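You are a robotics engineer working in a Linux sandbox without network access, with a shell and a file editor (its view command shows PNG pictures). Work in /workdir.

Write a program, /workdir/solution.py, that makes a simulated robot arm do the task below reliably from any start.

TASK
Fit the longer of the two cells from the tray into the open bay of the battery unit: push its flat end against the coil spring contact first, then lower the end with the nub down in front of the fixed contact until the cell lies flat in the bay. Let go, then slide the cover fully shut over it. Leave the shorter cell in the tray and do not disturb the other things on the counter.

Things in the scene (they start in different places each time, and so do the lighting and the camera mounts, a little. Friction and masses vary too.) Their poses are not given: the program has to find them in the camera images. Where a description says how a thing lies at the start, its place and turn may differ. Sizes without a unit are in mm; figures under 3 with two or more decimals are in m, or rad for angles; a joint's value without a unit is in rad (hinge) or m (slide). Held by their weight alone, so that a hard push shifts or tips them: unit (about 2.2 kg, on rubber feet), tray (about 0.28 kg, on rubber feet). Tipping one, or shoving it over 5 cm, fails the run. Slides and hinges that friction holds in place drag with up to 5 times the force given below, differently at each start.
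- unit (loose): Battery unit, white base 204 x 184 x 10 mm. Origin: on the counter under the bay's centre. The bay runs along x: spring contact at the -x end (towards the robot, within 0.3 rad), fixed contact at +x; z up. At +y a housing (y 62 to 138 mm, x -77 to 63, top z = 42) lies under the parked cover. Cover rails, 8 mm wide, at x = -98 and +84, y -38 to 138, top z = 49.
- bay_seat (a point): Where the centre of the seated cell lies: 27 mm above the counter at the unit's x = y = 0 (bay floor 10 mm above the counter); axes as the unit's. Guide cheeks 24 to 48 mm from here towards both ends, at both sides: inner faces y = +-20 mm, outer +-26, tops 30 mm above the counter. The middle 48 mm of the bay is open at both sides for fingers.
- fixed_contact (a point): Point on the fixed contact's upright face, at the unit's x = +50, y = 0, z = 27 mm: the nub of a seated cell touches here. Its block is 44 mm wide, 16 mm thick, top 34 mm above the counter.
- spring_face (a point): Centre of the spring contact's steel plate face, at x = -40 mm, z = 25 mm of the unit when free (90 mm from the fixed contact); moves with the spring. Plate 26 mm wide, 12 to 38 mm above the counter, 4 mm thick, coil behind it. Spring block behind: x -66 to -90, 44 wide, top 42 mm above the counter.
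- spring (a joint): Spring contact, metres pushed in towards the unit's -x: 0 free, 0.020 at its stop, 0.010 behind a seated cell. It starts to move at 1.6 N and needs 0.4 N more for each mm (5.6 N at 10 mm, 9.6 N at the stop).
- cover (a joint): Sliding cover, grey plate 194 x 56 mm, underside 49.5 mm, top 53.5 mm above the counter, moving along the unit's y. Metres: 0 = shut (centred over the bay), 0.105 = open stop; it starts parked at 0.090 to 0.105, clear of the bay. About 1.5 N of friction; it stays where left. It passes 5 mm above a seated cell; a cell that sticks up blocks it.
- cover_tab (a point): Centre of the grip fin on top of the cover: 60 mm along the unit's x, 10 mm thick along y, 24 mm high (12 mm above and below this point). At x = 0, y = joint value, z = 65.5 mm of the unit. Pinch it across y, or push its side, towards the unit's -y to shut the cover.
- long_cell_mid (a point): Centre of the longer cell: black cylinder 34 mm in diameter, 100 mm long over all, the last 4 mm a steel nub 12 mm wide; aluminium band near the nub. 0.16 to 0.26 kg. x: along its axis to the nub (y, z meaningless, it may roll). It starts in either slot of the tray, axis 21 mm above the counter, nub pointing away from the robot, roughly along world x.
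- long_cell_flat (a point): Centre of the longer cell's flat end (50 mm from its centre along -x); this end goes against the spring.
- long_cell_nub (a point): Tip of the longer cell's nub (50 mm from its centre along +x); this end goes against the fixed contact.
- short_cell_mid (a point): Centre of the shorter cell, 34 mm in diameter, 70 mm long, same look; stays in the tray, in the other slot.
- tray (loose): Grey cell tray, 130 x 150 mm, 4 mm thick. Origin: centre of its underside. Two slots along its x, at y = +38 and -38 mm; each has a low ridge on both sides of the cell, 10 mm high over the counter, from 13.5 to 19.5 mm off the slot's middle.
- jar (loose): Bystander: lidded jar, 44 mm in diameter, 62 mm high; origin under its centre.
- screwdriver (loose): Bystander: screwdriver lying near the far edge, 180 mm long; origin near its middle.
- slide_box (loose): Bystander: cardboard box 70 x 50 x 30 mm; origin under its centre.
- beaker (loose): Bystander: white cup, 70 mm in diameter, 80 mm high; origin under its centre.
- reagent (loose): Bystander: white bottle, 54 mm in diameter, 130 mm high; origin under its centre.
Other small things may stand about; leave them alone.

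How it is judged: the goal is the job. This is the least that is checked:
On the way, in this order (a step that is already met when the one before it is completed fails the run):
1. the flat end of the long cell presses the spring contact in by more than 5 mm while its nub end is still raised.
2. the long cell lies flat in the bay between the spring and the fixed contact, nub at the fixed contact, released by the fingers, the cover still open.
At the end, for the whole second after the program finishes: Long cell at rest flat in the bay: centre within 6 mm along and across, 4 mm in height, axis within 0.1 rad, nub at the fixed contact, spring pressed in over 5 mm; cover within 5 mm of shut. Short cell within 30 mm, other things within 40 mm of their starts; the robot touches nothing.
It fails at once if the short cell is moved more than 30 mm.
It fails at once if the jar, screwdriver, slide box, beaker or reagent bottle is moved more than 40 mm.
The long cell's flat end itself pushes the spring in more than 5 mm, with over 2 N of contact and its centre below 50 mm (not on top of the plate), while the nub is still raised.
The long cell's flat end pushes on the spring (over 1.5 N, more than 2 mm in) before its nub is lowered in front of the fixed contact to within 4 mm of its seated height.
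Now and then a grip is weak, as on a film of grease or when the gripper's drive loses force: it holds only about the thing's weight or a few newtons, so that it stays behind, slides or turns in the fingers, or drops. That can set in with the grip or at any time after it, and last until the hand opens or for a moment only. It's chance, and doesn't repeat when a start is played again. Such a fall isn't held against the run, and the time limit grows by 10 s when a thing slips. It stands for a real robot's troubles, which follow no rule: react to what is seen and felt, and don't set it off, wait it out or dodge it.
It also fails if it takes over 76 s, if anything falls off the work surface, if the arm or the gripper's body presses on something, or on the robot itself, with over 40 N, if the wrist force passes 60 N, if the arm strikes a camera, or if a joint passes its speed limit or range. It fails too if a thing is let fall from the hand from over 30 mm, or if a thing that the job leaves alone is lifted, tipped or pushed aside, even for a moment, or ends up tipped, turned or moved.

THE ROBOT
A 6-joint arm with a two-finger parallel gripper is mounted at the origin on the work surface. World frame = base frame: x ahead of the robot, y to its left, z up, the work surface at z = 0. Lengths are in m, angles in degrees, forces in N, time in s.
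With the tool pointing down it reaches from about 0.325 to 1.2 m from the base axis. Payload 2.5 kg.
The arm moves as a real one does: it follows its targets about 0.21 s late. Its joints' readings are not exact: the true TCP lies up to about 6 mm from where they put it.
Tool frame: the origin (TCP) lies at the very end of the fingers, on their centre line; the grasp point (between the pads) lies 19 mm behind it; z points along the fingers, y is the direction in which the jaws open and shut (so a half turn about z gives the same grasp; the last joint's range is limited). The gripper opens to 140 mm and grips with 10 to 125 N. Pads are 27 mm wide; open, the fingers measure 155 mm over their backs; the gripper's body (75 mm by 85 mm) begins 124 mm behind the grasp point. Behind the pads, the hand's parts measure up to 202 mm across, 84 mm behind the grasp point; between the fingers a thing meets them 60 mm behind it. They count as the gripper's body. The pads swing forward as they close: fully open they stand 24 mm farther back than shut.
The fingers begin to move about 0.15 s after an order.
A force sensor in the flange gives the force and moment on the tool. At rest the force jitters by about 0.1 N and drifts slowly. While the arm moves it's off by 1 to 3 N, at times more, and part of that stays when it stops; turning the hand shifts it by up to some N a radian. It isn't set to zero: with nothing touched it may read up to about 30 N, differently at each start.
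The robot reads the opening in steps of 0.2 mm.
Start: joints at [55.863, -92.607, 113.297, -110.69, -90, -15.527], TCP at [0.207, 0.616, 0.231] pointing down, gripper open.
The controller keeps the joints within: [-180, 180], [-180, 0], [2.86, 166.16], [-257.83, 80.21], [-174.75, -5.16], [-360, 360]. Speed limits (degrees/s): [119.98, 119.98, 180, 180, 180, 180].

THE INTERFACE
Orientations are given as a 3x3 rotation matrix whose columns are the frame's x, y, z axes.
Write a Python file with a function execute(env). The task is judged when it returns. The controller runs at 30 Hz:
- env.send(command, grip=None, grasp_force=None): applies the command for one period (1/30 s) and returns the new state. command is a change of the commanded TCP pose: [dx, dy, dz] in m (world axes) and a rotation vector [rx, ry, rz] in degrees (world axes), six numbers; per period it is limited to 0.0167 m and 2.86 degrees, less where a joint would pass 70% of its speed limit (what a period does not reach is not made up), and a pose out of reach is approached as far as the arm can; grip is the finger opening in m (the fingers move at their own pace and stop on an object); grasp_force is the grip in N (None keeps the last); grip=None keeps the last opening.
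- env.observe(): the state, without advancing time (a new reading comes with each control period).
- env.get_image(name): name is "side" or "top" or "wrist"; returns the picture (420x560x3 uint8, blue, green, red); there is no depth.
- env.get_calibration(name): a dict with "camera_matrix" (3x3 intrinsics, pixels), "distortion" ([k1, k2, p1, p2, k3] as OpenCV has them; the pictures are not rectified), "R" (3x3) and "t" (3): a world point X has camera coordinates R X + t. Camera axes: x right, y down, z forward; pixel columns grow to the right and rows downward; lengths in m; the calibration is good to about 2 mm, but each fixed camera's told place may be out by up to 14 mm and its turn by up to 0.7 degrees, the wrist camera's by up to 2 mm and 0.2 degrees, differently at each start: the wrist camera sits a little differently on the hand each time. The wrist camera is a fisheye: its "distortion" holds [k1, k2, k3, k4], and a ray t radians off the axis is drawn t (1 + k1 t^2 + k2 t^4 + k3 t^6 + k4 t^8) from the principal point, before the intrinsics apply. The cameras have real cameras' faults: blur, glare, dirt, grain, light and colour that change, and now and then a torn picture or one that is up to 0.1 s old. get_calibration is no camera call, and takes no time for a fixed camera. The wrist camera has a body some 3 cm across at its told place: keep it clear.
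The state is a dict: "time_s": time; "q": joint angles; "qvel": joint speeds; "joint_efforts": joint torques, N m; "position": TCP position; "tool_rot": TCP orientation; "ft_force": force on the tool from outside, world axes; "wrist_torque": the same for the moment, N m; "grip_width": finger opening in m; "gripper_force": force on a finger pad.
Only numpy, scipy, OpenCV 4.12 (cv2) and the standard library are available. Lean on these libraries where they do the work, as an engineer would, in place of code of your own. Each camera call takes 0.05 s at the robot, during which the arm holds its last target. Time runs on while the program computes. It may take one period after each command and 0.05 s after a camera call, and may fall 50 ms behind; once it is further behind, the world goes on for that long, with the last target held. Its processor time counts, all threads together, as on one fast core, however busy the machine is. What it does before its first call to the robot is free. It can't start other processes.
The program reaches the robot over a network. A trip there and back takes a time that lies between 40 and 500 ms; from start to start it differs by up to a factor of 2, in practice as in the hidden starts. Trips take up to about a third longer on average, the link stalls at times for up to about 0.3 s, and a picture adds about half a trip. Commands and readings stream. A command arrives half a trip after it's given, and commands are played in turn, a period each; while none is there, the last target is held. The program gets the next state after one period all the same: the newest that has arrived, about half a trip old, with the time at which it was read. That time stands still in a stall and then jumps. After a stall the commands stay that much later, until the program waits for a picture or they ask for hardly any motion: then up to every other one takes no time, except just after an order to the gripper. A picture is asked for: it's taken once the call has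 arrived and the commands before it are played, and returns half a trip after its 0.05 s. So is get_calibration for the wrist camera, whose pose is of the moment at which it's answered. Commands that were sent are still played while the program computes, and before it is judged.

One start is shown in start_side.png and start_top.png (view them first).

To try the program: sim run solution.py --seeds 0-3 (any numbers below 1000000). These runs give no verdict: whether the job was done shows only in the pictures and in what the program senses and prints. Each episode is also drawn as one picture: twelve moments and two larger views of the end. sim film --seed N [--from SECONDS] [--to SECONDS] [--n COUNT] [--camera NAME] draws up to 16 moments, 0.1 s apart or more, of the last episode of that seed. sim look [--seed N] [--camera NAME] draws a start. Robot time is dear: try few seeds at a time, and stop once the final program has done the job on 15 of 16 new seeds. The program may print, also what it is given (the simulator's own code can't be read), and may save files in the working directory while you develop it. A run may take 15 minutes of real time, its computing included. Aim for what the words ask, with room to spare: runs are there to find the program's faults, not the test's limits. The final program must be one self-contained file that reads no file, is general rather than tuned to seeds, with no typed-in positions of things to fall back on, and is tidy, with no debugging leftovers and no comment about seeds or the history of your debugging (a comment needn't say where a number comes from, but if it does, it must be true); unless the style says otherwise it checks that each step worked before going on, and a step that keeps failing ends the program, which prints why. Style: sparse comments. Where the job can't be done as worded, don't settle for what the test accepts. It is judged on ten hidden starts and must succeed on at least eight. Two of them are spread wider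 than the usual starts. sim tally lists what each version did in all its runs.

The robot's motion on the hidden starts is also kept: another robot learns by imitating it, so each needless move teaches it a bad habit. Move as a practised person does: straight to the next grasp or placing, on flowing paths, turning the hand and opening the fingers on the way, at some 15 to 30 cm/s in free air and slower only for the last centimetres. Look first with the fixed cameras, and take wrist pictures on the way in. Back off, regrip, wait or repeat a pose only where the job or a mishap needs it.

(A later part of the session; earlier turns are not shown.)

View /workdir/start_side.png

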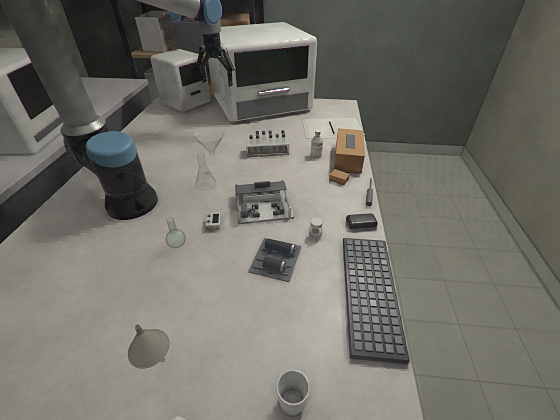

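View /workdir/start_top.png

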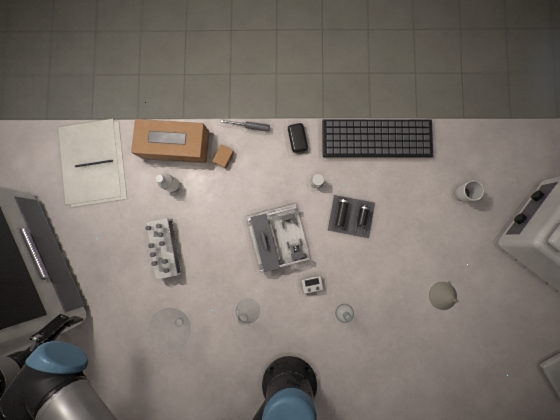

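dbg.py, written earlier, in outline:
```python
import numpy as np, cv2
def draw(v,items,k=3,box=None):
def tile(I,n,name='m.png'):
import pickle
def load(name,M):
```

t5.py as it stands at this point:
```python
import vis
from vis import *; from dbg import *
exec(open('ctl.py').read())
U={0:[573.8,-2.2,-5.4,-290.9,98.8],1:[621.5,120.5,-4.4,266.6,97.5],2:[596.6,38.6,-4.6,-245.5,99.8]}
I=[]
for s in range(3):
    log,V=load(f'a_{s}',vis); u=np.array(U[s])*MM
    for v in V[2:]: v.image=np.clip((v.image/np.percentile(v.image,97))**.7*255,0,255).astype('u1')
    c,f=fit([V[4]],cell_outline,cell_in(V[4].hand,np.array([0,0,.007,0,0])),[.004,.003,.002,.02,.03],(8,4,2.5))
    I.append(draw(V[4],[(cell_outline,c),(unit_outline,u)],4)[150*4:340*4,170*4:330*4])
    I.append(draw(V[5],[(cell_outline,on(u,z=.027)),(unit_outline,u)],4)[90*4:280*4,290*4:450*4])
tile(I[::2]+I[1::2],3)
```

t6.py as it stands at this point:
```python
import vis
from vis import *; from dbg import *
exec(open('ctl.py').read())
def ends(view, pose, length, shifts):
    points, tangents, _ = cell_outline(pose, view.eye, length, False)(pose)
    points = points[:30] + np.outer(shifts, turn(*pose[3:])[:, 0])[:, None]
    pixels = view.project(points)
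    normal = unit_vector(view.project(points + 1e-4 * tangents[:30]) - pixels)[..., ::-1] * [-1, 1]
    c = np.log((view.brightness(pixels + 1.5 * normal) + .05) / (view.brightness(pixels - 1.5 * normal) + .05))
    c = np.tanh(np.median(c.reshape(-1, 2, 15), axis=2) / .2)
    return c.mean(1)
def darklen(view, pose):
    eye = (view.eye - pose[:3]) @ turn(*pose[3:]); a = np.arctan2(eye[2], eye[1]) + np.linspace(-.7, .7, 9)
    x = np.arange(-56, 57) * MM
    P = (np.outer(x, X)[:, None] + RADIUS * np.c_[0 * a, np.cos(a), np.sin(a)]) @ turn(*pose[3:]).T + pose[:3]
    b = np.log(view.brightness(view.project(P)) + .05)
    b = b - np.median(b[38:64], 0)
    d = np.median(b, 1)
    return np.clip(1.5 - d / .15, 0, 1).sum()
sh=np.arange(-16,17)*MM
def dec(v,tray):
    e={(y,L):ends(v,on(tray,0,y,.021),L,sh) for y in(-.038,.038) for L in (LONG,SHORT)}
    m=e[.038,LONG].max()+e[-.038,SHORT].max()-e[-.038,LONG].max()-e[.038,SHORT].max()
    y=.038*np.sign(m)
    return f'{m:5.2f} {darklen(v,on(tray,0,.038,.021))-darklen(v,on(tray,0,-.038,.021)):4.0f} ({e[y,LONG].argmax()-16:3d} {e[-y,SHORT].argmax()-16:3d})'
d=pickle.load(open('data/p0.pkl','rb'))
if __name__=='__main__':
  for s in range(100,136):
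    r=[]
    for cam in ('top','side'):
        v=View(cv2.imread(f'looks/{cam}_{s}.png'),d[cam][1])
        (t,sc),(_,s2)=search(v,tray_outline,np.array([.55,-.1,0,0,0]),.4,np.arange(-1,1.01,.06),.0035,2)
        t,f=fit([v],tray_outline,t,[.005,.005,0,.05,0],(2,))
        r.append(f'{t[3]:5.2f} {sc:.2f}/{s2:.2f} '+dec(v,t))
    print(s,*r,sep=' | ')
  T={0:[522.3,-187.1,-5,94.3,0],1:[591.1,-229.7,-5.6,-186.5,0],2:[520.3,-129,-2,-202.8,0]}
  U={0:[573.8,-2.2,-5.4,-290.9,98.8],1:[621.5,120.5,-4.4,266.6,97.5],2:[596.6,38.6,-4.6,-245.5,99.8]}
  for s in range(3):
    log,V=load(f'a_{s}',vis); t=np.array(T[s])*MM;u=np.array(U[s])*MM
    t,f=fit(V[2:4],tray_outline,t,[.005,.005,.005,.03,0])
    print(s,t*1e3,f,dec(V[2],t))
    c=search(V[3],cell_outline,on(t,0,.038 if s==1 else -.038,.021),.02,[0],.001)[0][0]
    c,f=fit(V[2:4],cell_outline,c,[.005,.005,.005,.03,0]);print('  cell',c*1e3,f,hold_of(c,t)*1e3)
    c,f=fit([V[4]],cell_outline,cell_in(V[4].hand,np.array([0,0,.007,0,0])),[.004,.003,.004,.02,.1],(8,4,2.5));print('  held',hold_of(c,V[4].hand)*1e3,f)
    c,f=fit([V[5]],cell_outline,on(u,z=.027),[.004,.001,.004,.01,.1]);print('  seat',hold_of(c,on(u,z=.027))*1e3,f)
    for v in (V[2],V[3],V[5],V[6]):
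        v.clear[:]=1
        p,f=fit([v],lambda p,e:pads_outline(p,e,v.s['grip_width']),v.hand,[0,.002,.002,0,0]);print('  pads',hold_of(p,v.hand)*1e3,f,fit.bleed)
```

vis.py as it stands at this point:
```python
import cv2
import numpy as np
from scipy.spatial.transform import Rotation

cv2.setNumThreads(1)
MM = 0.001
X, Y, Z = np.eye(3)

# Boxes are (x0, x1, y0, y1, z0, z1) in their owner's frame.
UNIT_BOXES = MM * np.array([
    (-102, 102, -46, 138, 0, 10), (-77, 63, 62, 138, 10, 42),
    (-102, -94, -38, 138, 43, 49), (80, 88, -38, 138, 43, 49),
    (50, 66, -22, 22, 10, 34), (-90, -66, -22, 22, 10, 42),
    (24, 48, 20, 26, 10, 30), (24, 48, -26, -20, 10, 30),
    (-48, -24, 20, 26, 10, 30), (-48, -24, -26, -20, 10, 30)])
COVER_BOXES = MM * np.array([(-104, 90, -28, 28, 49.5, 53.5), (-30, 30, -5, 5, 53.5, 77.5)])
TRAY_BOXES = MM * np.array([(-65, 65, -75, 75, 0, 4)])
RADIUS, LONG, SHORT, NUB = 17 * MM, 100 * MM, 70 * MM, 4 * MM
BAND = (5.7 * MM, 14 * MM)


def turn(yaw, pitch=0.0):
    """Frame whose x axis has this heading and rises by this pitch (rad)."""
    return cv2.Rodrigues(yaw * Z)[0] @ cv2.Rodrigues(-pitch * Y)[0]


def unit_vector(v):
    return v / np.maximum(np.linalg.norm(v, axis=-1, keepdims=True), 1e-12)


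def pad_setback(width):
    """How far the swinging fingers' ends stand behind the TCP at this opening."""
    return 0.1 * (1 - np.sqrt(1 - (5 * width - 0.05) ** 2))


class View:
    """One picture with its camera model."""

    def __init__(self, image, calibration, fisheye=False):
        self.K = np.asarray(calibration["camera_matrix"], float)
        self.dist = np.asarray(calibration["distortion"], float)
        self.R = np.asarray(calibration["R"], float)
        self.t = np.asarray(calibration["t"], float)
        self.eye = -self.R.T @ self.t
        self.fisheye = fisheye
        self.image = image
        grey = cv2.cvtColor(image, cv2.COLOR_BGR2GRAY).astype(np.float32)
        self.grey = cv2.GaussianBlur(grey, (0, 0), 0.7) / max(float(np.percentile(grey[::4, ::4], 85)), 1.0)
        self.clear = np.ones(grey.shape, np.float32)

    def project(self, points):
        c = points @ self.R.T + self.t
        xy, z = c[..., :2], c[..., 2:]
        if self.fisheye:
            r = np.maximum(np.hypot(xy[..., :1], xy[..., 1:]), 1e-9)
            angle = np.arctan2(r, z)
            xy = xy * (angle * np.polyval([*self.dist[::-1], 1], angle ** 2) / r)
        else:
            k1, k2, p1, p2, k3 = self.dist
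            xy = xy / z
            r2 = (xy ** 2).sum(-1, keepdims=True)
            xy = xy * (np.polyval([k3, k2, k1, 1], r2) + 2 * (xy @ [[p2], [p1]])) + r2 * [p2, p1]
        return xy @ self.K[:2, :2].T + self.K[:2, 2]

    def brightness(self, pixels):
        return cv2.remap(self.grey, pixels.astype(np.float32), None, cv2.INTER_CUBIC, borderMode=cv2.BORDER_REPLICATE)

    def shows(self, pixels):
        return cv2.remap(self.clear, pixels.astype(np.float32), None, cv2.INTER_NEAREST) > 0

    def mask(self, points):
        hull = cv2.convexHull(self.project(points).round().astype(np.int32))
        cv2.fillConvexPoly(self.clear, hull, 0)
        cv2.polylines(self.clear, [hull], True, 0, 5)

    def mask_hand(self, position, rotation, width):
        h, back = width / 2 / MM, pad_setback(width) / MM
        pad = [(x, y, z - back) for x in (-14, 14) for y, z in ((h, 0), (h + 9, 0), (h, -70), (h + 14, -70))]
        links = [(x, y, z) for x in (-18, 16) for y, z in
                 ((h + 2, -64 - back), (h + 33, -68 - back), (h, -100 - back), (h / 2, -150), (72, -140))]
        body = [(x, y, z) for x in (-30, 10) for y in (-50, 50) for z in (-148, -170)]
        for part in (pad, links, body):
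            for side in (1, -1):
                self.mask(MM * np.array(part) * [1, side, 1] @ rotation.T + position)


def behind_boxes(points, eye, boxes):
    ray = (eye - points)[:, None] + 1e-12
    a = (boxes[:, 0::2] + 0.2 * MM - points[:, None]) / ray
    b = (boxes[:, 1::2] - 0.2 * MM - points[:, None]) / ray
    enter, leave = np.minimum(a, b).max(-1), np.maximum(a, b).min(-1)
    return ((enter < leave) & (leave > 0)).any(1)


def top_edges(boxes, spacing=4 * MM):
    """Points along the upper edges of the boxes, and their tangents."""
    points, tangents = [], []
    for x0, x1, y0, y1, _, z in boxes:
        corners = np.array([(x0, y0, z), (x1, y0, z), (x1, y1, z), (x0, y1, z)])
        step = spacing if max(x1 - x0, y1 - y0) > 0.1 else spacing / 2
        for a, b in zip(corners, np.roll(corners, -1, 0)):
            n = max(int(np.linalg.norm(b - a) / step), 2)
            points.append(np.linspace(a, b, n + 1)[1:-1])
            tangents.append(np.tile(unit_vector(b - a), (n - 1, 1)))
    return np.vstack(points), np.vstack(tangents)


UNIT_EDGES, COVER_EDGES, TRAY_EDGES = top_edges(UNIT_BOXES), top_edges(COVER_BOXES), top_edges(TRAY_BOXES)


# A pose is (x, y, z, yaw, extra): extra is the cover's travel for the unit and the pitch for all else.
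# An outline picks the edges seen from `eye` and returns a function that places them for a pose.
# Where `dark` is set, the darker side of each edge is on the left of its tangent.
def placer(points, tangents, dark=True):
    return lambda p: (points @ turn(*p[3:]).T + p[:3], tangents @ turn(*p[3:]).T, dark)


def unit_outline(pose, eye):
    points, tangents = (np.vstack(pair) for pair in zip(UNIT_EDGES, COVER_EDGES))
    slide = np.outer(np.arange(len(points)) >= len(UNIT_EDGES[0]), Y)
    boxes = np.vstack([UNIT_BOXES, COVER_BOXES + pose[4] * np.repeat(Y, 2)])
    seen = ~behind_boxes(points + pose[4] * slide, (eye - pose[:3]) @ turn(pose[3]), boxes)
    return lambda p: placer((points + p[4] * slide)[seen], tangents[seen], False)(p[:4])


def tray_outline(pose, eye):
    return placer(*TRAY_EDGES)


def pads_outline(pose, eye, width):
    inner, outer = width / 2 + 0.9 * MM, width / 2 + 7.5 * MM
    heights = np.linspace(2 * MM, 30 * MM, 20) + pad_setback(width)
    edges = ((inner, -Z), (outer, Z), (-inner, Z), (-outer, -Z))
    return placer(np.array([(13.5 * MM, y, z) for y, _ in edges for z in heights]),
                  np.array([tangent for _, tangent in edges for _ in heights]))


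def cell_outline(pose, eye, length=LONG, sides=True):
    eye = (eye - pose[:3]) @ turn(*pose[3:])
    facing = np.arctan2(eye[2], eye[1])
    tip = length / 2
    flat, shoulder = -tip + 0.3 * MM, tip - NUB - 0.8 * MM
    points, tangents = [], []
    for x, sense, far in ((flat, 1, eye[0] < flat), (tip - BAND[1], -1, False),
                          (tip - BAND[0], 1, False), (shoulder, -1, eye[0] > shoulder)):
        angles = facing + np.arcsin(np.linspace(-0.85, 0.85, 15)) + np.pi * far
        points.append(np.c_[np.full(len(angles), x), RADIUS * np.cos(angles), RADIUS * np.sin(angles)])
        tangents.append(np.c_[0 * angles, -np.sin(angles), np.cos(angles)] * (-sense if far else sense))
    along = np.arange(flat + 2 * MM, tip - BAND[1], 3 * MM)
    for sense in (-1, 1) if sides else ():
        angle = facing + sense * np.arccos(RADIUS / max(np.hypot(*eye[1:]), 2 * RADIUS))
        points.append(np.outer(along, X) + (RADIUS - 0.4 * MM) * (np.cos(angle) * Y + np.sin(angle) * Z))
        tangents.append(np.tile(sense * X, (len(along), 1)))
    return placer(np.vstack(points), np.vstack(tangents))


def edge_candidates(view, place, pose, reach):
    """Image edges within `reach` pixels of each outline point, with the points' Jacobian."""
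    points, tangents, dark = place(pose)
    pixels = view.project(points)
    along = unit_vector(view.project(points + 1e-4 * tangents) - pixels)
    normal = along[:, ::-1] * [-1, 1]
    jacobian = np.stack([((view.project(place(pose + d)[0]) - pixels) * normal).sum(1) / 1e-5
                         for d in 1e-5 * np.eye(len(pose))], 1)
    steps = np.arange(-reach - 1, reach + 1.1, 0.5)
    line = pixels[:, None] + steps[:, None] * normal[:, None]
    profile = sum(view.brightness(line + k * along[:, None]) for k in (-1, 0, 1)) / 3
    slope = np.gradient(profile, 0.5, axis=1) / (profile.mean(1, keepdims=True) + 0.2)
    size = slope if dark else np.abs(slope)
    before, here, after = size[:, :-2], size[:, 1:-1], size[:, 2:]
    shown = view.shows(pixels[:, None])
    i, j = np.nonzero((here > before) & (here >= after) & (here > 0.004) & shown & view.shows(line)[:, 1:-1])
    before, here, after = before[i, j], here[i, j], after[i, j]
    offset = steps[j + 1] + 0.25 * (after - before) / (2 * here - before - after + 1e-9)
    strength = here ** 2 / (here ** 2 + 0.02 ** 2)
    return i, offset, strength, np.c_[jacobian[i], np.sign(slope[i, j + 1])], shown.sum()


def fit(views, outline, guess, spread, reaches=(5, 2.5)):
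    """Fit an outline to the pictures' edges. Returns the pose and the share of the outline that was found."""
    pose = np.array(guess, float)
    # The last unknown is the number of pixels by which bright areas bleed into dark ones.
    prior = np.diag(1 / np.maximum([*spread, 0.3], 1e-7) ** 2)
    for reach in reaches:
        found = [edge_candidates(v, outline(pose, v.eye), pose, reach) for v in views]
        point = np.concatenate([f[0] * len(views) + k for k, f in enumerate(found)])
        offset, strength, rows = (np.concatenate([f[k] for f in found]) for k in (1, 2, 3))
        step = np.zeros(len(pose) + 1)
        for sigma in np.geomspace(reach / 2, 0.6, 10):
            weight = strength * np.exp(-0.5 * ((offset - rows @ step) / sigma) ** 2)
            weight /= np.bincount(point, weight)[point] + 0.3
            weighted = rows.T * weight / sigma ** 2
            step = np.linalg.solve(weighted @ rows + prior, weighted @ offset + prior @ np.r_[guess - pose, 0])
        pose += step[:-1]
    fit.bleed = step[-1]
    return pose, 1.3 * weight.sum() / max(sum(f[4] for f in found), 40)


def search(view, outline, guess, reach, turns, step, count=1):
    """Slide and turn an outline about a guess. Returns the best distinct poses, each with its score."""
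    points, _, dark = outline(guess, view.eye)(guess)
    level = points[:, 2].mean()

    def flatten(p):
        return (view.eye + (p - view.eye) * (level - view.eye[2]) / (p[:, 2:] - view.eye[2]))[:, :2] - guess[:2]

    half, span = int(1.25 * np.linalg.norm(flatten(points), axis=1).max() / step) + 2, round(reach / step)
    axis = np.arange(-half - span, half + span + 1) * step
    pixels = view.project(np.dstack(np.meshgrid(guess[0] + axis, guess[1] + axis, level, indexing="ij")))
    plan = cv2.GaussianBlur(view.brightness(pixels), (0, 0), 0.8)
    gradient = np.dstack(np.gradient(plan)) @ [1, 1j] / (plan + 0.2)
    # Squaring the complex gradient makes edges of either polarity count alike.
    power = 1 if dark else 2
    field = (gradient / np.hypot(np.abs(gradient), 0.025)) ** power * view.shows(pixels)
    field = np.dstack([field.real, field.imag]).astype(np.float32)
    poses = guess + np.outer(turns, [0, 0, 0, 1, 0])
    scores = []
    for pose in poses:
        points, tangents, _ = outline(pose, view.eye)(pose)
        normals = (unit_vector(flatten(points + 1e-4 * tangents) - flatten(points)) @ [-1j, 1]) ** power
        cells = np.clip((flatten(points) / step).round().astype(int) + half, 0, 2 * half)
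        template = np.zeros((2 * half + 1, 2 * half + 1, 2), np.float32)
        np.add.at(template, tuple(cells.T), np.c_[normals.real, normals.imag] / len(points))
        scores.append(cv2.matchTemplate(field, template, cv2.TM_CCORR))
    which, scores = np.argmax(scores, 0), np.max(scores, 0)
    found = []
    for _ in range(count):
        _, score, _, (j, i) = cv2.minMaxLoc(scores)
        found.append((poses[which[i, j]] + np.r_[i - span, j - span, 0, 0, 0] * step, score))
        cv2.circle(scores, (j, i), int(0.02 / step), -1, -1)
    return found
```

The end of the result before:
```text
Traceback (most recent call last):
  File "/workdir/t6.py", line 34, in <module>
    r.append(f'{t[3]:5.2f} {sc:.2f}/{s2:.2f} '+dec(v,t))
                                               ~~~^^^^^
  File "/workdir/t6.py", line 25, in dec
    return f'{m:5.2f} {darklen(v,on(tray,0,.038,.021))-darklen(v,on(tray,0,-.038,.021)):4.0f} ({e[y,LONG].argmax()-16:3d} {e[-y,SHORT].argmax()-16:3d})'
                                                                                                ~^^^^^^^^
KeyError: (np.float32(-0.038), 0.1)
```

```bash
cd /workdir; sed -i 's/y=.038\*np.sign(m)/y=.038 if m>0 else -.038/' t6.py; python3 t6.py
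```

```text
100 |  0.87 0.98/0.74 -0.45  -25 (  2   5) |  0.88 0.97/0.75 -0.11  -24 (  2   6)
101 | -0.52 0.98/0.79 -0.51  -28 ( -4  13) | -0.52 0.94/0.76 -0.53  -39 ( -1  12)
102 | -0.22 0.96/0.76  0.47   32 (  6   2) | -0.24 0.98/0.73  0.64   28 ( 12   7)
103 |  0.08 0.97/0.77  0.49   30 (  5  -2) |  0.10 0.95/0.78  0.49   29 (  5  -1)
104 | -0.39 0.96/0.80 -0.49  -30 (  6   3) | -0.34 0.98/0.76 -0.51  -20 (  5   3)
105 |  0.13 0.98/0.78  0.57   20 (  2  -9) |  0.18 0.97/0.74  0.69   28 (  3  -7)
106 | -0.01 0.97/0.75 -0.42  -27 ( 13  -4) | -0.01 0.89/0.78 -0.68  -30 ( 12  -4)
107 |  0.21 0.97/0.72 -0.46  -22 (-12  -8) |  0.17 0.96/0.76 -0.39  -29 (-10  -8)
108 |  0.27 0.97/0.78  0.47   28 ( -5  -2) |  0.30 0.97/0.79  0.54   23 (  0   0)
109 |  0.02 0.97/0.76 -0.51  -31 (  4   1) |  0.04 0.97/0.70 -0.56  -18 (  0   1)
110 |  0.02 0.97/0.77 -0.71  -18 (-12 -15) |  0.05 0.92/0.74 -0.54  -27 (-11 -10)
111 |  0.25 0.98/0.77 -0.49  -24 (-12  -6) |  0.26 0.97/0.75 -0.54  -19 (-11  -7)
112 |  0.11 0.97/0.80  0.36   13 ( -9  14) |  0.15 0.84/0.77  0.48   28 ( -5  11)
113 | -0.66 0.98/0.72  0.49   29 (-12  -3) | -0.65 0.91/0.77  0.71   19 (-13  -6)
114 | -0.05 0.98/0.84  0.46   29 (  7   1) | -0.03 0.97/0.84  0.68   29 (  9   2)
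115 | -0.11 0.98/0.79 -0.55  -20 ( -7 -10) | -0.08 0.98/0.78 -0.68  -29 ( -1  -7)
116 |  0.09 0.96/0.73  0.45   32 ( -8   9) |  0.04 0.91/0.82  0.28   24 ( -4  12)
117 | -0.29 0.97/0.81 -0.36  -25 (-12  -3) | -0.31 0.92/0.77 -0.64  -28 (-10  -8)
118 |  0.11 0.96/0.74  0.37   32 ( -2   3) |  0.08 0.93/0.78  0.48   28 ( -1   5)
119 | -0.57 0.98/0.77 -0.44  -29 (-12   1) | -0.54 0.94/0.75 -0.63  -25 ( -7   1)
120 | -0.17 0.96/0.71 -0.36  -10 ( -4  11) | -0.15 0.97/0.77 -0.46  -37 ( -4  12)
121 | -0.45 0.97/0.79 -0.64  -28 (  5 -11) | -0.44 0.98/0.77 -0.60  -31 ( 10  -8)
122 | -0.34 0.97/0.77  0.44   30 (  3  -1) | -0.33 0.96/0.73  0.43   23 (  9   4)
123 | -0.32 0.94/0.76  0.10   19 (-16   3) | -0.32 0.96/0.72  0.80   29 (  6   8)
124 |  0.28 0.97/0.80  0.54   28 ( -3  10) |  0.29 0.96/0.72  0.51   28 ( -1  12)
125 |  0.19 0.97/0.74 -0.44  -22 (-10  -4) |  0.17 0.83/0.72 -0.78  -29 (-13  -9)
126 |  0.37 0.96/0.80 -0.45  -23 (-10  -1) |  0.36 0.94/0.76 -0.51  -28 (-10   1)
127 |  0.86 0.97/0.78 -0.74  -26 (  8  -6) |  0.93 0.95/0.81 -0.42  -40 (  4 -10)
128 |  0.28 0.97/0.74  0.47   32 ( -2   7) |  0.26 0.95/0.84  0.38   21 (  1   9)
129 | -0.18 0.97/0.75  0.60   22 (  9 -12) | -0.17 0.95/0.85  0.44    2 ( 10 -12)
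130 |  0.08 0.96/0.78 -0.37  -27 (  5   6) |  0.11 0.93/0.81 -0.65  -28 (  4   5)
131 | -0.11 0.98/0.76 -0.44  -29 (  5   3) | -0.08 0.97/0.76 -0.80  -31 (  2   3)
132 |  0.11 0.97/0.73  0.78   35 (  5  -8) |  0.10 0.79/0.74  0.61   21 ( 10  -8)
133 | -0.05 0.98/0.81  0.72   34 (  3  -7) | -0.08 0.94/0.82  0.36   28 (  1  -7)
134 | -0.17 0.95/0.78  0.53   24 (-11 -16) | -0.13 0.89/0.70  0.81   26 ( -7 -13)
135 |  0.46 0.97/0.79  0.54   17 (  9 -11) |  0.48 0.90/0.76  0.60   21 ( 11  -8)
0 [ 522.32 -187.13   -4.92   94.36   -0.  ] 0.911320006214532 -0.91  -20 (  8   0)
  cell [ 534.16 -223.72   15.68   95.23   -0.  ] 0.7913788684979401 [  8.34 -37.54  20.59   0.87  -0.  ]
  held [  -2.47   -0.2     3.43   -8.17 -102.12] 0.8850176445994065
  seat [ -0.64  -2.6   -4.17  -6.42 -39.95] 0.9218718331111547
  pads [-0.   -1.59  0.   -0.   -0.  ] 0.43464553318402455 0.18909225202871888
  pads [ 0.26  2.73 -0.    0.   -0.  ] 0.4656493082364963 0.47624979878500134
  pads [-0.65  2.17 -0.    0.    0.  ] 0.4005670811102555 0.3034271264061456
  pads [-0.64  2.12 -0.    0.    0.  ] 0.40310143891868694 0.37605904688466046
1 [ 591.13 -229.57   -5.41 -187.59   -0.  ] 0.9268329690037094  0.70   27 (  1  -4)
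  cell [ 599.3  -192.89   17.02 -201.04   -0.  ] 0.7353151210957087 [  1.18  37.56  22.43 -13.44  -0.  ]
  held [  0.12   1.91   8.17  -4.94 -10.05] 0.8287441357435833
  seat [  1.2   -1.42  -3.34  23.01 102.28] 0.8737713554159435
  pads [ 0.    0.57 -0.    0.   -0.  ] 0.401459652422555 0.17055493093397275
  pads [-0.04  0.23 -0.   -0.   -0.  ] 0.31324389189567975 0.6075064716065174
  pads [ 0.05  0.18 -0.   -0.   -0.  ] 0.35453773058460925 0.5125141440385443
  pads [ 0.09  0.34 -0.   -0.    0.  ] 0.32485953388587524 0.4390778365309527
2 [ 520.28 -128.97   -2.08 -203.16   -0.  ] 0.9338091230709631 -0.69  -16 ( -3  -5)
  cell [ 511.35 -164.63   18.24 -194.22    0.  ] 0.7272463918141004 [ -1.55 -36.73  20.32   8.94   0.  ]
  held [  -3.2    -0.03    0.15   -1.38 -114.68] 0.9014577658949955
  seat [ -1.62  -3.13  -6.64 -15.59 -40.  ] 0.9443806284622178
  pads [ 0.    2.23 -0.    0.   -0.  ] 0.4411786884627863 0.30125792319114797
  pads [-0.5   2.43 -0.    0.   -0.  ] 0.4361617367021121 0.7809113069509988
  pads [ 0.53 -2.13 -0.    0.   -0.  ] 0.3889715287535153 0.5707592689036534
  pads [ 0.48 -1.92  0.   -0.    0.  ] 0.386518936133801 0.20908782967407033
```

```bash
cd /workdir; cat > t5.py <<'E'
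import vis
from vis import *; from dbg import *
exec(open('ctl.py').read())
I=[]
for s in range(3):
    log,V=load(f'a_{s}',vis)
    for v in V[2:]: v.image=np.clip((v.image/np.percentile(v.image,97))**.7*240,0,255).astype('u1')
    c=cell_in(V[4].hand,np.array([0,[0,.002,0.0005][s],.007,0,0]))
    a=draw(V[4],[(cell_outline,c)],8)
    I.append(np.vstack([a[160*8:205*8,242*8:318*8],a[310*8:340*8,242*8:318*8]]))
    v=V[2]; v.clear[:]=1
    a=draw(v,[(lambda p,e:pads_outline(p,e,v.s['grip_width']),v.hand)],8)
    I.append(np.hstack([a[220*8:295*8,208*8:246*8],a[220*8:295*8,314*8:352*8]]))
tile(I[::2]+I[1::2],3)
E
python3 t5.py
```

View /workdir/m.png

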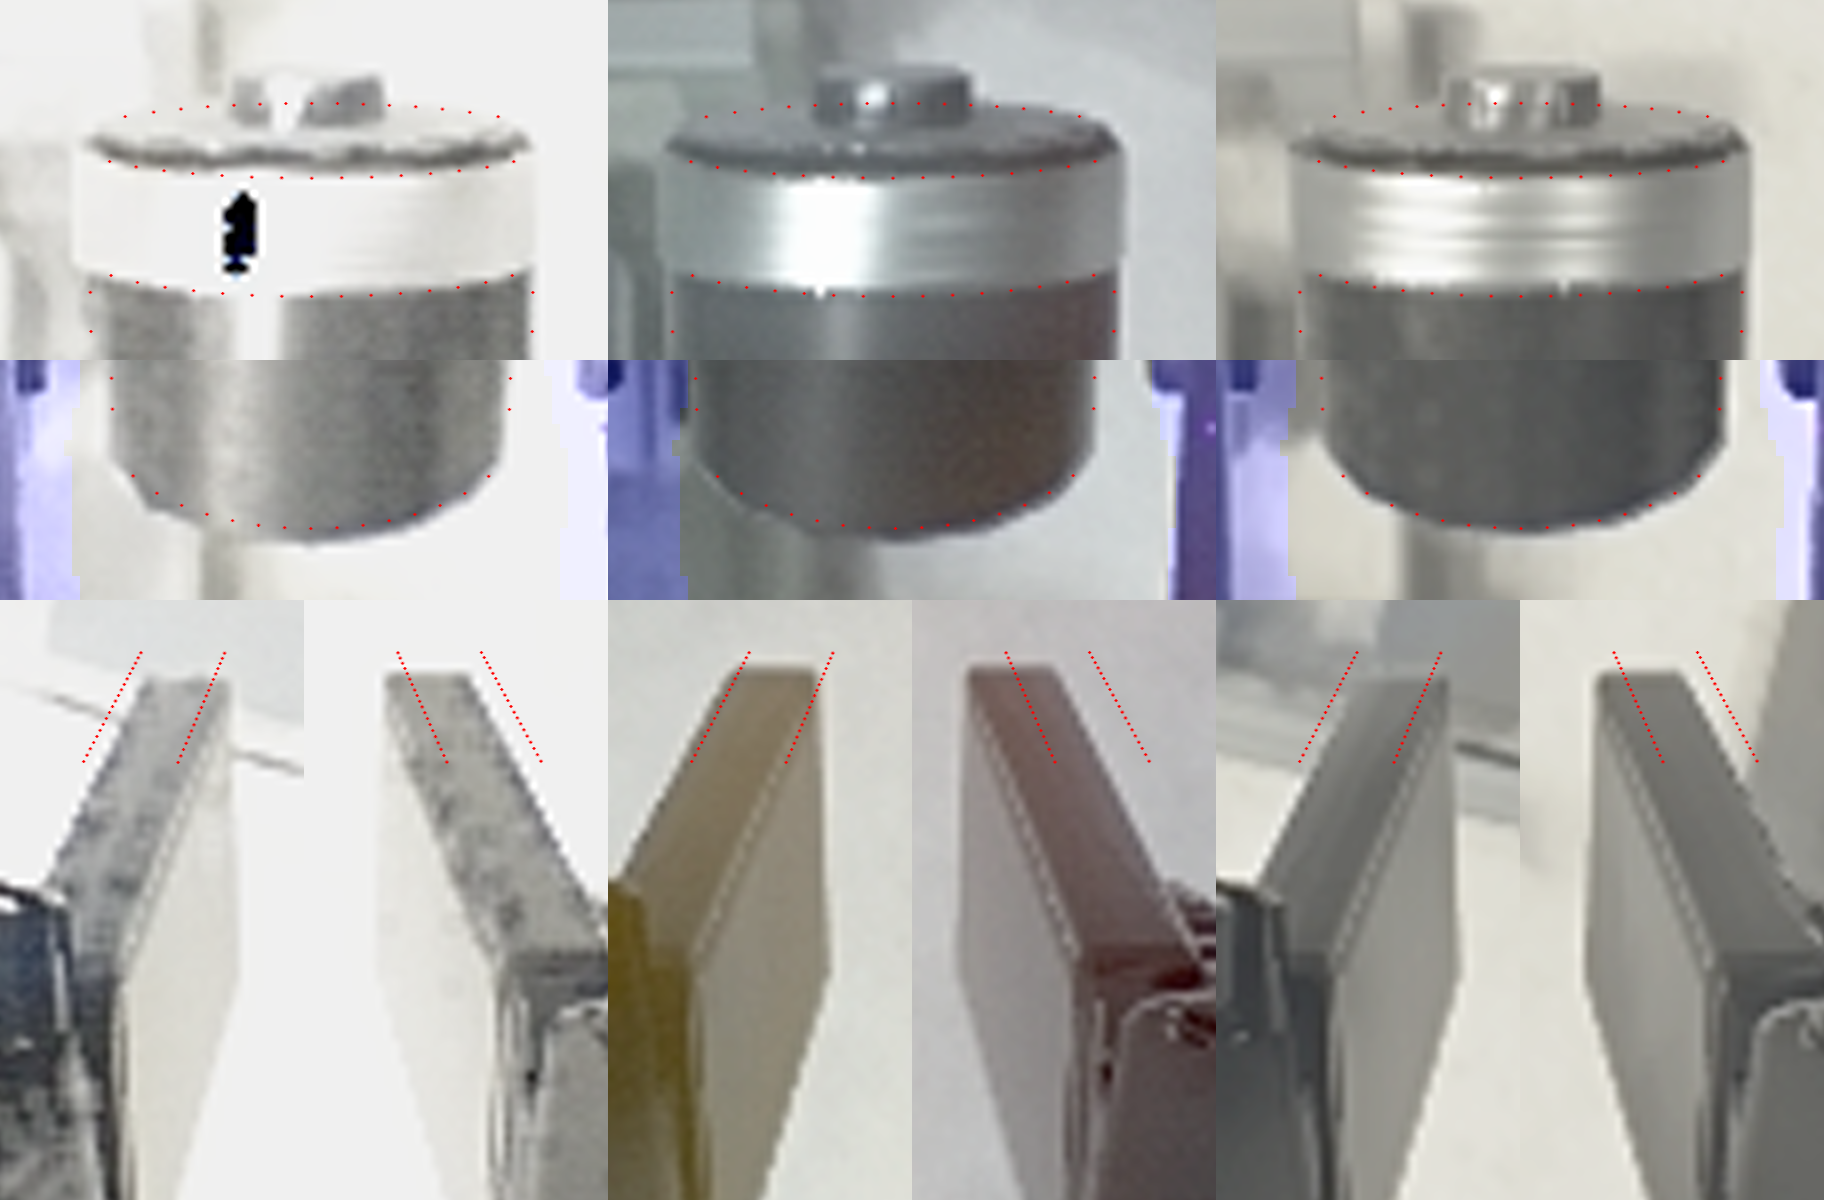

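```bash
cd /workdir; python3 - <<'E'
s=open('vis.py').read()
a=s.index('def pads_outline'); b=s.index('def edge_candidates')
s=s[:a]+'''def pads_outline(pose, eye, width):
    inner, outer, front, end = width / 2, width / 2 + 7 * MM, 11 * MM, pad_setback(width)
    points = np.vstack([np.linspace((-0.8 * front, inner, end), (0.8 * front, inner, end), 20),
                        np.linspace((front, outer, end + 3 * MM), (front, outer, end + 45 * MM), 20)])
    tangents = np.repeat([X, Z], 20, 0)
    return placer(np.vstack([points, points * [1, -1, 1]]), np.vstack([tangents, -tangents]))


def cell_outline(pose, eye, length=LONG):
    """The flat end, the band's two edges (ARC points each), then the sides."""
    eye = (eye - pose[:3]) @ turn(*pose[3:])
    facing = np.arctan2(eye[2], eye[1])
    tip = length / 2
    points, tangents = [], []
    for x, sense, far in ((-tip, 1, eye[0] < -tip), (tip - BAND[1], -1, False), (tip - BAND[0], 1, False)):
        angles = facing + np.arcsin(np.linspace(-0.9, 0.9, ARC)) + np.pi * far
        points.append(np.c_[np.full(ARC, x), RADIUS * np.cos(angles), RADIUS * np.sin(angles)])
        tangents.append(np.c_[np.zeros(ARC), -np.sin(angles), np.cos(angles)] * (-sense if far else sense))
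    along = np.arange(2 * MM - tip, tip - BAND[1], 3 * MM)
    for sense in (-1, 1):
        angle = facing + sense * np.arccos(RADIUS / max(np.hypot(*eye[1:]), 2 * RADIUS))
        points.append(np.outer(along, X) + (RADIUS - 0.4 * MM) * (np.cos(angle) * Y + np.sin(angle) * Z))
        tangents.append(np.tile(sense * X, (len(along), 1)))
    return placer(np.vstack(points), np.vstack(tangents))


'''+s[b:]
s=s.replace('BAND = (5.7 * MM, 14 * MM)','BAND = (5.4 * MM, 14 * MM)\nARC = 17')
s=s.replace('for x in (-14, 14) for y, z in ((h, 0)','for x in (-12, 12) for y, z in ((h, 0)')
open('vis.py','w').write(s)
E
sed -i 's/:30\]/:34]/g; s/2, 15)/2, 17)/; s/range(100,136)/range(0)/; s/\[.004,.003,.004,.02,.1\]/[.004,.003,.001,.02,.1]/; s/\[.004,.001,.004,.01,.1\]/[.004,.0002,.0002,.002,.1]/' t6.py; python3 t6.py
```

```text
Traceback (most recent call last):
  File "/workdir/t6.py", line 41, in <module>
    print(s,t*1e3,f,dec(V[2],t))
                    ~~~^^^^^^^^
  File "/workdir/t6.py", line 22, in dec
    e={(y,L):ends(v,on(tray,0,y,.021),L,sh) for y in(-.038,.038) for L in (LONG,SHORT)}
             ~~~~^^^^^^^^^^^^^^^^^^^^^^^^^^
  File "/workdir/t6.py", line 5, in ends
    points, tangents, _ = cell_outline(pose, view.eye, length, False)(pose)
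                          ~~~~~~~~~~~~^^^^^^^^^^^^^^^^^^^^^^^^^^^^^^^
TypeError: cell_outline() takes from 2 to 3 positional arguments but 4 were given
```

```bash
cd /workdir; sed -i 's/length, False)/length)/' t6.py; python3 t6.py
```

```text
0 [ 522.32 -187.15   -4.88   94.84   -0.  ] 0.9056561400748075 -0.92  -20 (  8   1)
  cell [ 534.05 -223.82   15.4    95.8    -0.  ] 0.8631350354021705 [  8.21 -37.61  20.28   0.96  -0.  ]
  held [ -1.08  -0.06   5.88  -4.55 -42.72] 0.8612494609463612
  seat [ -0.39  -1.08   0.15  -1.42 -44.08] 0.8278701157042458
  pads [ 0.    0.24  5.05  0.   -0.  ] 0.9349222328160882 0.28019573639176637
  pads [0.01 0.06 1.72 0.   0.  ] 0.8925284691972571 -0.39876060943085057
  pads [-0.    0.    5.75 -0.   -0.  ] 0.8356679716853905 -0.03641077488195927
  pads [-0.03  0.09  5.45 -0.   -0.  ] 0.822137006790898 0.12185566981958608
1 [ 591.14 -229.56   -5.39 -187.74   -0.  ] 0.9325432001800608  0.70   27 (  2  -4)
  cell [ 599.36 -193.11   15.82 -191.82   -0.  ] 0.8142130128211461 [ 1.28 37.34 21.22 -4.08  0.  ]
  held [ -0.69   1.89   6.04  -4.01 -23.04] 0.8828291454828354
  seat [-0.06 -0.26  0.01  0.27 37.21] 0.8503039107404248
  pads [ 0.    2.13  4.79  0.   -0.  ] 0.9788644017234711 0.7691560002640341
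  pads [-0.43  2.25  5.17  0.   -0.  ] 0.8481557932797543 0.8921430559272909
  pads [ 0.58  2.12  3.16  0.   -0.  ] 0.7298284854203447 0.27835569334151794
  pads [ 0.54  1.99  4.46 -0.   -0.  ] 0.7805634992931206 0.2337805415881709
2 [ 520.28 -128.96   -2.07 -203.32   -0.  ] 0.9339014072281572 -0.73  -16 ( -3  -5)
  cell [ 511.24 -164.75   17.78 -194.46    0.  ] 0.7534270487162142 [ -1.63 -36.88  19.85   8.85   0.  ]
  held [ -0.78   0.04   4.99  -0.27 -22.61] 0.9210178437660997
  seat [-0.29 -0.76  0.07 -1.17 -7.55] 0.7734234268374625
  pads [ 0.    0.37  2.43  0.   -0.  ] 0.9750839644846163 0.28931178994644097
  pads [-0.03  0.12  0.06  0.    0.  ] 0.8484685184754699 -0.2932086854321058
  pads [-0.08  0.32  2.62 -0.   -0.  ] 0.9881789414161174 0.2877827971575544
  pads [-0.07  0.27  1.3   0.    0.  ] 0.890381423029412 0.05849132412813632
```

```bash
cd /workdir; cat > t7.py <<'E'
import vis
from vis import *; from dbg import *
for s in (1,2):
    log,V=load(f'a_{s}',vis)
    S=[l[2] for l in log]; t=np.array([x['time_s'] for x in S]); P=np.array([x['position'] for x in S])
    C=np.cumsum([l[0][:3] for l in log],0)+V[0].s['position']
    print([round(v.s['time_s'],2) for v in V])
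    for v in V[2:5]:
        k=np.searchsorted(t,v.s['time_s']-.05)
        print('cmd',np.array([np.linalg.norm(l[0][:3]) for l in log[k-28:k]])*1e3)
        print('lag',np.linalg.norm(P[k-28:k]-C[k-1],axis=1)*1e3, np.linalg.norm(v.s['position']-C[k-1])*1e3)
    F=np.array([x['ft_force'] for x in S]);M=np.array([x['wrist_torque'] for x in S])
    k=(F[:,2]+100*(t>12)).argmax(); R=turn(V[4].hand[3])
    for j in range(k-9,k+5): print((F[j]-F[k-12])@R,(M[j]-M[k-12])@R,(P[j]-P[k-12])@R*1e3,(C[j]-P[k-12])@R*1e3)
E
python3 t7.py
```

```text
[0.17, 0.38, 4.56, 6.54, 10.5, 16.51, 21.07]
cmd [8.82 8.56 8.16 7.61 6.91 6.09 5.19 4.25 3.32 2.46 1.7  1.07 0.6  0.28 0.1  0.02 0.   0.   0.   0.   0.   0.   0.   0.   0.   0.   0.   0.  ]
lag [141.46 134.72 125.74 116.74 107.76  98.78  89.84  80.95  70.04  63.63  55.38  49.44  38.41  31.81  27.3   20.71  17.34  13.45  10.29   7.76   5.79   4.29   2.92   2.49   1.69   1.23   0.9    0.65] 0.07850148296998484
cmd [9.   9.   8.95 8.75 8.27 7.47 6.37 5.07 3.71 2.43 1.38 0.63 0.2  0.03 0.   0.   0.   0.   0.   0.   0.   0.   0.   0.   0.   0.   0.   0.  ]
lag [146.32 139.84 131.12 122.32 113.47 104.58  95.66  86.72  77.78  68.88  60.08  51.5   43.31  35.69  28.78  22.73  16.45  13.39  10.06   7.5    5.52   4.05   2.96   2.16   1.57   1.13   0.82   0.6 ] 0.0665869969314427
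cmd [9.   8.94 8.7  8.17 7.32 6.18 4.86 3.49 2.24 1.23 0.54 0.16 0.02 0.   0.   0.   0.   0.   0.   0.   0.   0.   0.   0.   0.   0.   0.   0.  ]
lag [139.08 130.16 118.97 112.25 103.29  94.32  85.34  76.38  65.25  56.51  50.14  40.09  34.51  27.73  20.53  16.89  12.84   9.65   7.19   5.33   3.64   2.67   2.14   1.7    1.19   0.9    0.66   0.57] 0.34308912317395807
[-0.04  0.04 -0.38] [ 0.    0.01 -0.02] [ 0.01 -0.   -0.48] [-0.03  0.02 -2.13]
[-0.38  0.07 -0.45] [ 0.    0.02 -0.02] [ 0.01 -0.01 -0.64] [-0.03  0.02 -2.3 ]
[-0.55 -0.29 -0.3 ] [ 0.01  0.   -0.01] [ 0.   -0.01 -0.82] [-0.03  0.02 -2.46]
[-0.77  0.25 -0.39] [ 0.01  0.02 -0.02] [-0.   -0.   -1.03] [-0.03  0.02 -2.59]
[-1.36  0.35  1.49] [ 0.07  0.21 -0.01] [ 0.    0.   -1.14] [-0.03  0.02 -2.63]
[-3.74  1.02  6.07] [ 0.32  1.13 -0.01] [ 0.04 -0.01 -1.26] [-0.    0.01 -1.14]
[-6.95  1.97 12.06] [ 0.62  2.23 -0.04] [ 0.09 -0.03 -1.33] [-0.    0.01 -1.14]
[-8.85  2.64 15.17] [ 0.77  2.84 -0.03] [ 0.11 -0.05 -1.37] [-0.    0.01 -1.14]
[-10.97   2.88  19.45] [ 0.96  3.59 -0.02] [ 0.13 -0.06 -1.44] [-0.    0.01 -1.14]
[-13.07   3.67  23.81] [ 1.18  4.41 -0.04] [ 0.17 -0.08 -1.49] [-0.    0.01 -1.14]
[-12.86   3.57  22.35] [ 1.15  4.25 -0.04] [ 0.17 -0.08 -1.48] [-0.    0.01 -1.14]
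[-11.38   3.18  19.32] [ 1.04  3.82 -0.03] [ 0.17 -0.08 -1.44] [-0.    0.01 -1.14]
[-8.01  2.12 12.81] [ 0.69  2.67 -0.03] [ 0.12 -0.06 -1.36] [-0.    0.01 -1.14]
[-0.06  0.12 -1.6 ] [ 0.04 -0.07 -0.09] [-0.    0.01 -1.43] [-0.    0.01 -1.14]
[0.22, 0.53, 4.82, 6.92, 10.81, 17.47, 22.26]
cmd [8.25 7.72 7.04 6.24 5.34 4.4  3.46 2.58 1.8  1.16 0.66 0.32 0.11 0.02 0.   0.   0.   0.   0.   0.   0.   0.   0.   0.   0.   0.   0.   0.  ]
lag [142.88 133.91 124.92 115.93 106.94 102.45  89.02  80.14  71.4   62.86  54.62  48.71  39.49  36.05  26.75  21.45  19.09  13.1   10.72   7.54   6.05   4.15   3.3    2.24   1.63   1.29   0.87   0.63] 0.027192052959699044
cmd [9.   8.94 8.7  8.18 7.33 6.19 4.86 3.5  2.25 1.24 0.54 0.16 0.02 0.   0.   0.   0.   0.   0.   0.   0.   0.   0.   0.   0.   0.   0.   0.  ]
lag [153.28 144.72 136.06 127.31 118.5  109.63 102.96  91.81  82.87  73.94  67.26  58.5   49.99  39.94  32.6   26.05  20.38  16.75  11.85   8.88   6.57   4.83   3.84   2.58   1.89   1.36   1.     0.72] 0.04211177873844993
cmd [8.44 7.74 6.72 5.47 4.1  2.78 1.65 0.81 0.29 0.06 0.   0.   0.   0.   0.   0.   0.   0.   0.   0.   0.   0.   0.   0.   0.   0.   0.   0.  ]
lag [127.18 119.45 111.45 103.21  94.79  86.24  77.58  68.89  60.26  51.84  43.7   37.94  29.21  23.15  19.18  13.72  11.12   8.34   5.76   4.27   3.16   2.34   1.87   1.31   1.01   0.84   0.64   0.55] 0.36241246131441784
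[-0.45  0.32  0.09] [-0.01  0.   -0.01] [ 0.    0.01 -0.52] [-0.59  0.03 -2.74]
[-2.29  0.11  3.88] [-0.05  0.49 -0.  ] [ 0.02  0.   -0.68] [-0.59  0.03 -2.87]
[-5.17 -0.22 10.16] [-0.15  1.67 -0.02] [ 0.07  0.01 -0.76] [-0.59  0.03 -2.91]
[-8.38 -0.47 14.6 ] [-0.25  2.59 -0.03] [ 0.1   0.01 -0.83] [ 0.06  0.   -0.77]
[-10.51  -0.76  19.38] [-0.33  3.46 -0.04] [ 0.13  0.01 -0.89] [ 0.06  0.   -0.77]
[-12.87  -1.15  23.89] [-0.43  4.25 -0.03] [ 0.17  0.   -0.95] [ 0.06  0.   -0.77]
[-14.58  -1.48  27.02] [-0.5   4.88 -0.04] [ 0.2   0.01 -0.98] [ 0.06  0.   -0.77]
[-17.4   -1.41  32.61] [-0.61  5.94 -0.05] [ 0.24  0.01 -1.06] [ 0.06  0.   -0.77]
[-19.73  -1.63  36.89] [-0.7   6.71 -0.05] [ 0.27  0.02 -1.11] [ 0.06  0.   -0.77]
[-21.91  -1.68  40.5 ] [-0.78  7.42 -0.05] [ 0.31  0.01 -1.15] [ 0.06  0.   -0.77]
[-20.95  -1.75  37.78] [-0.73  7.23 -0.04] [ 0.35  0.02 -1.1 ] [ 0.06  0.   -0.77]
[-17.71  -1.24  29.95] [-0.64  6.1  -0.05] [ 0.32  0.01 -1.  ] [ 0.06  0.   -0.77]
[-15.46  -1.27  24.88] [-0.58  5.24 -0.04] [ 0.3   0.02 -0.93] [ 0.06  0.   -0.77]
[-5.23  0.52  1.33] [-0.02  1.53  0.02] [ 0.12  0.02 -1.03] [ 0.06  0.   -0.77]
```

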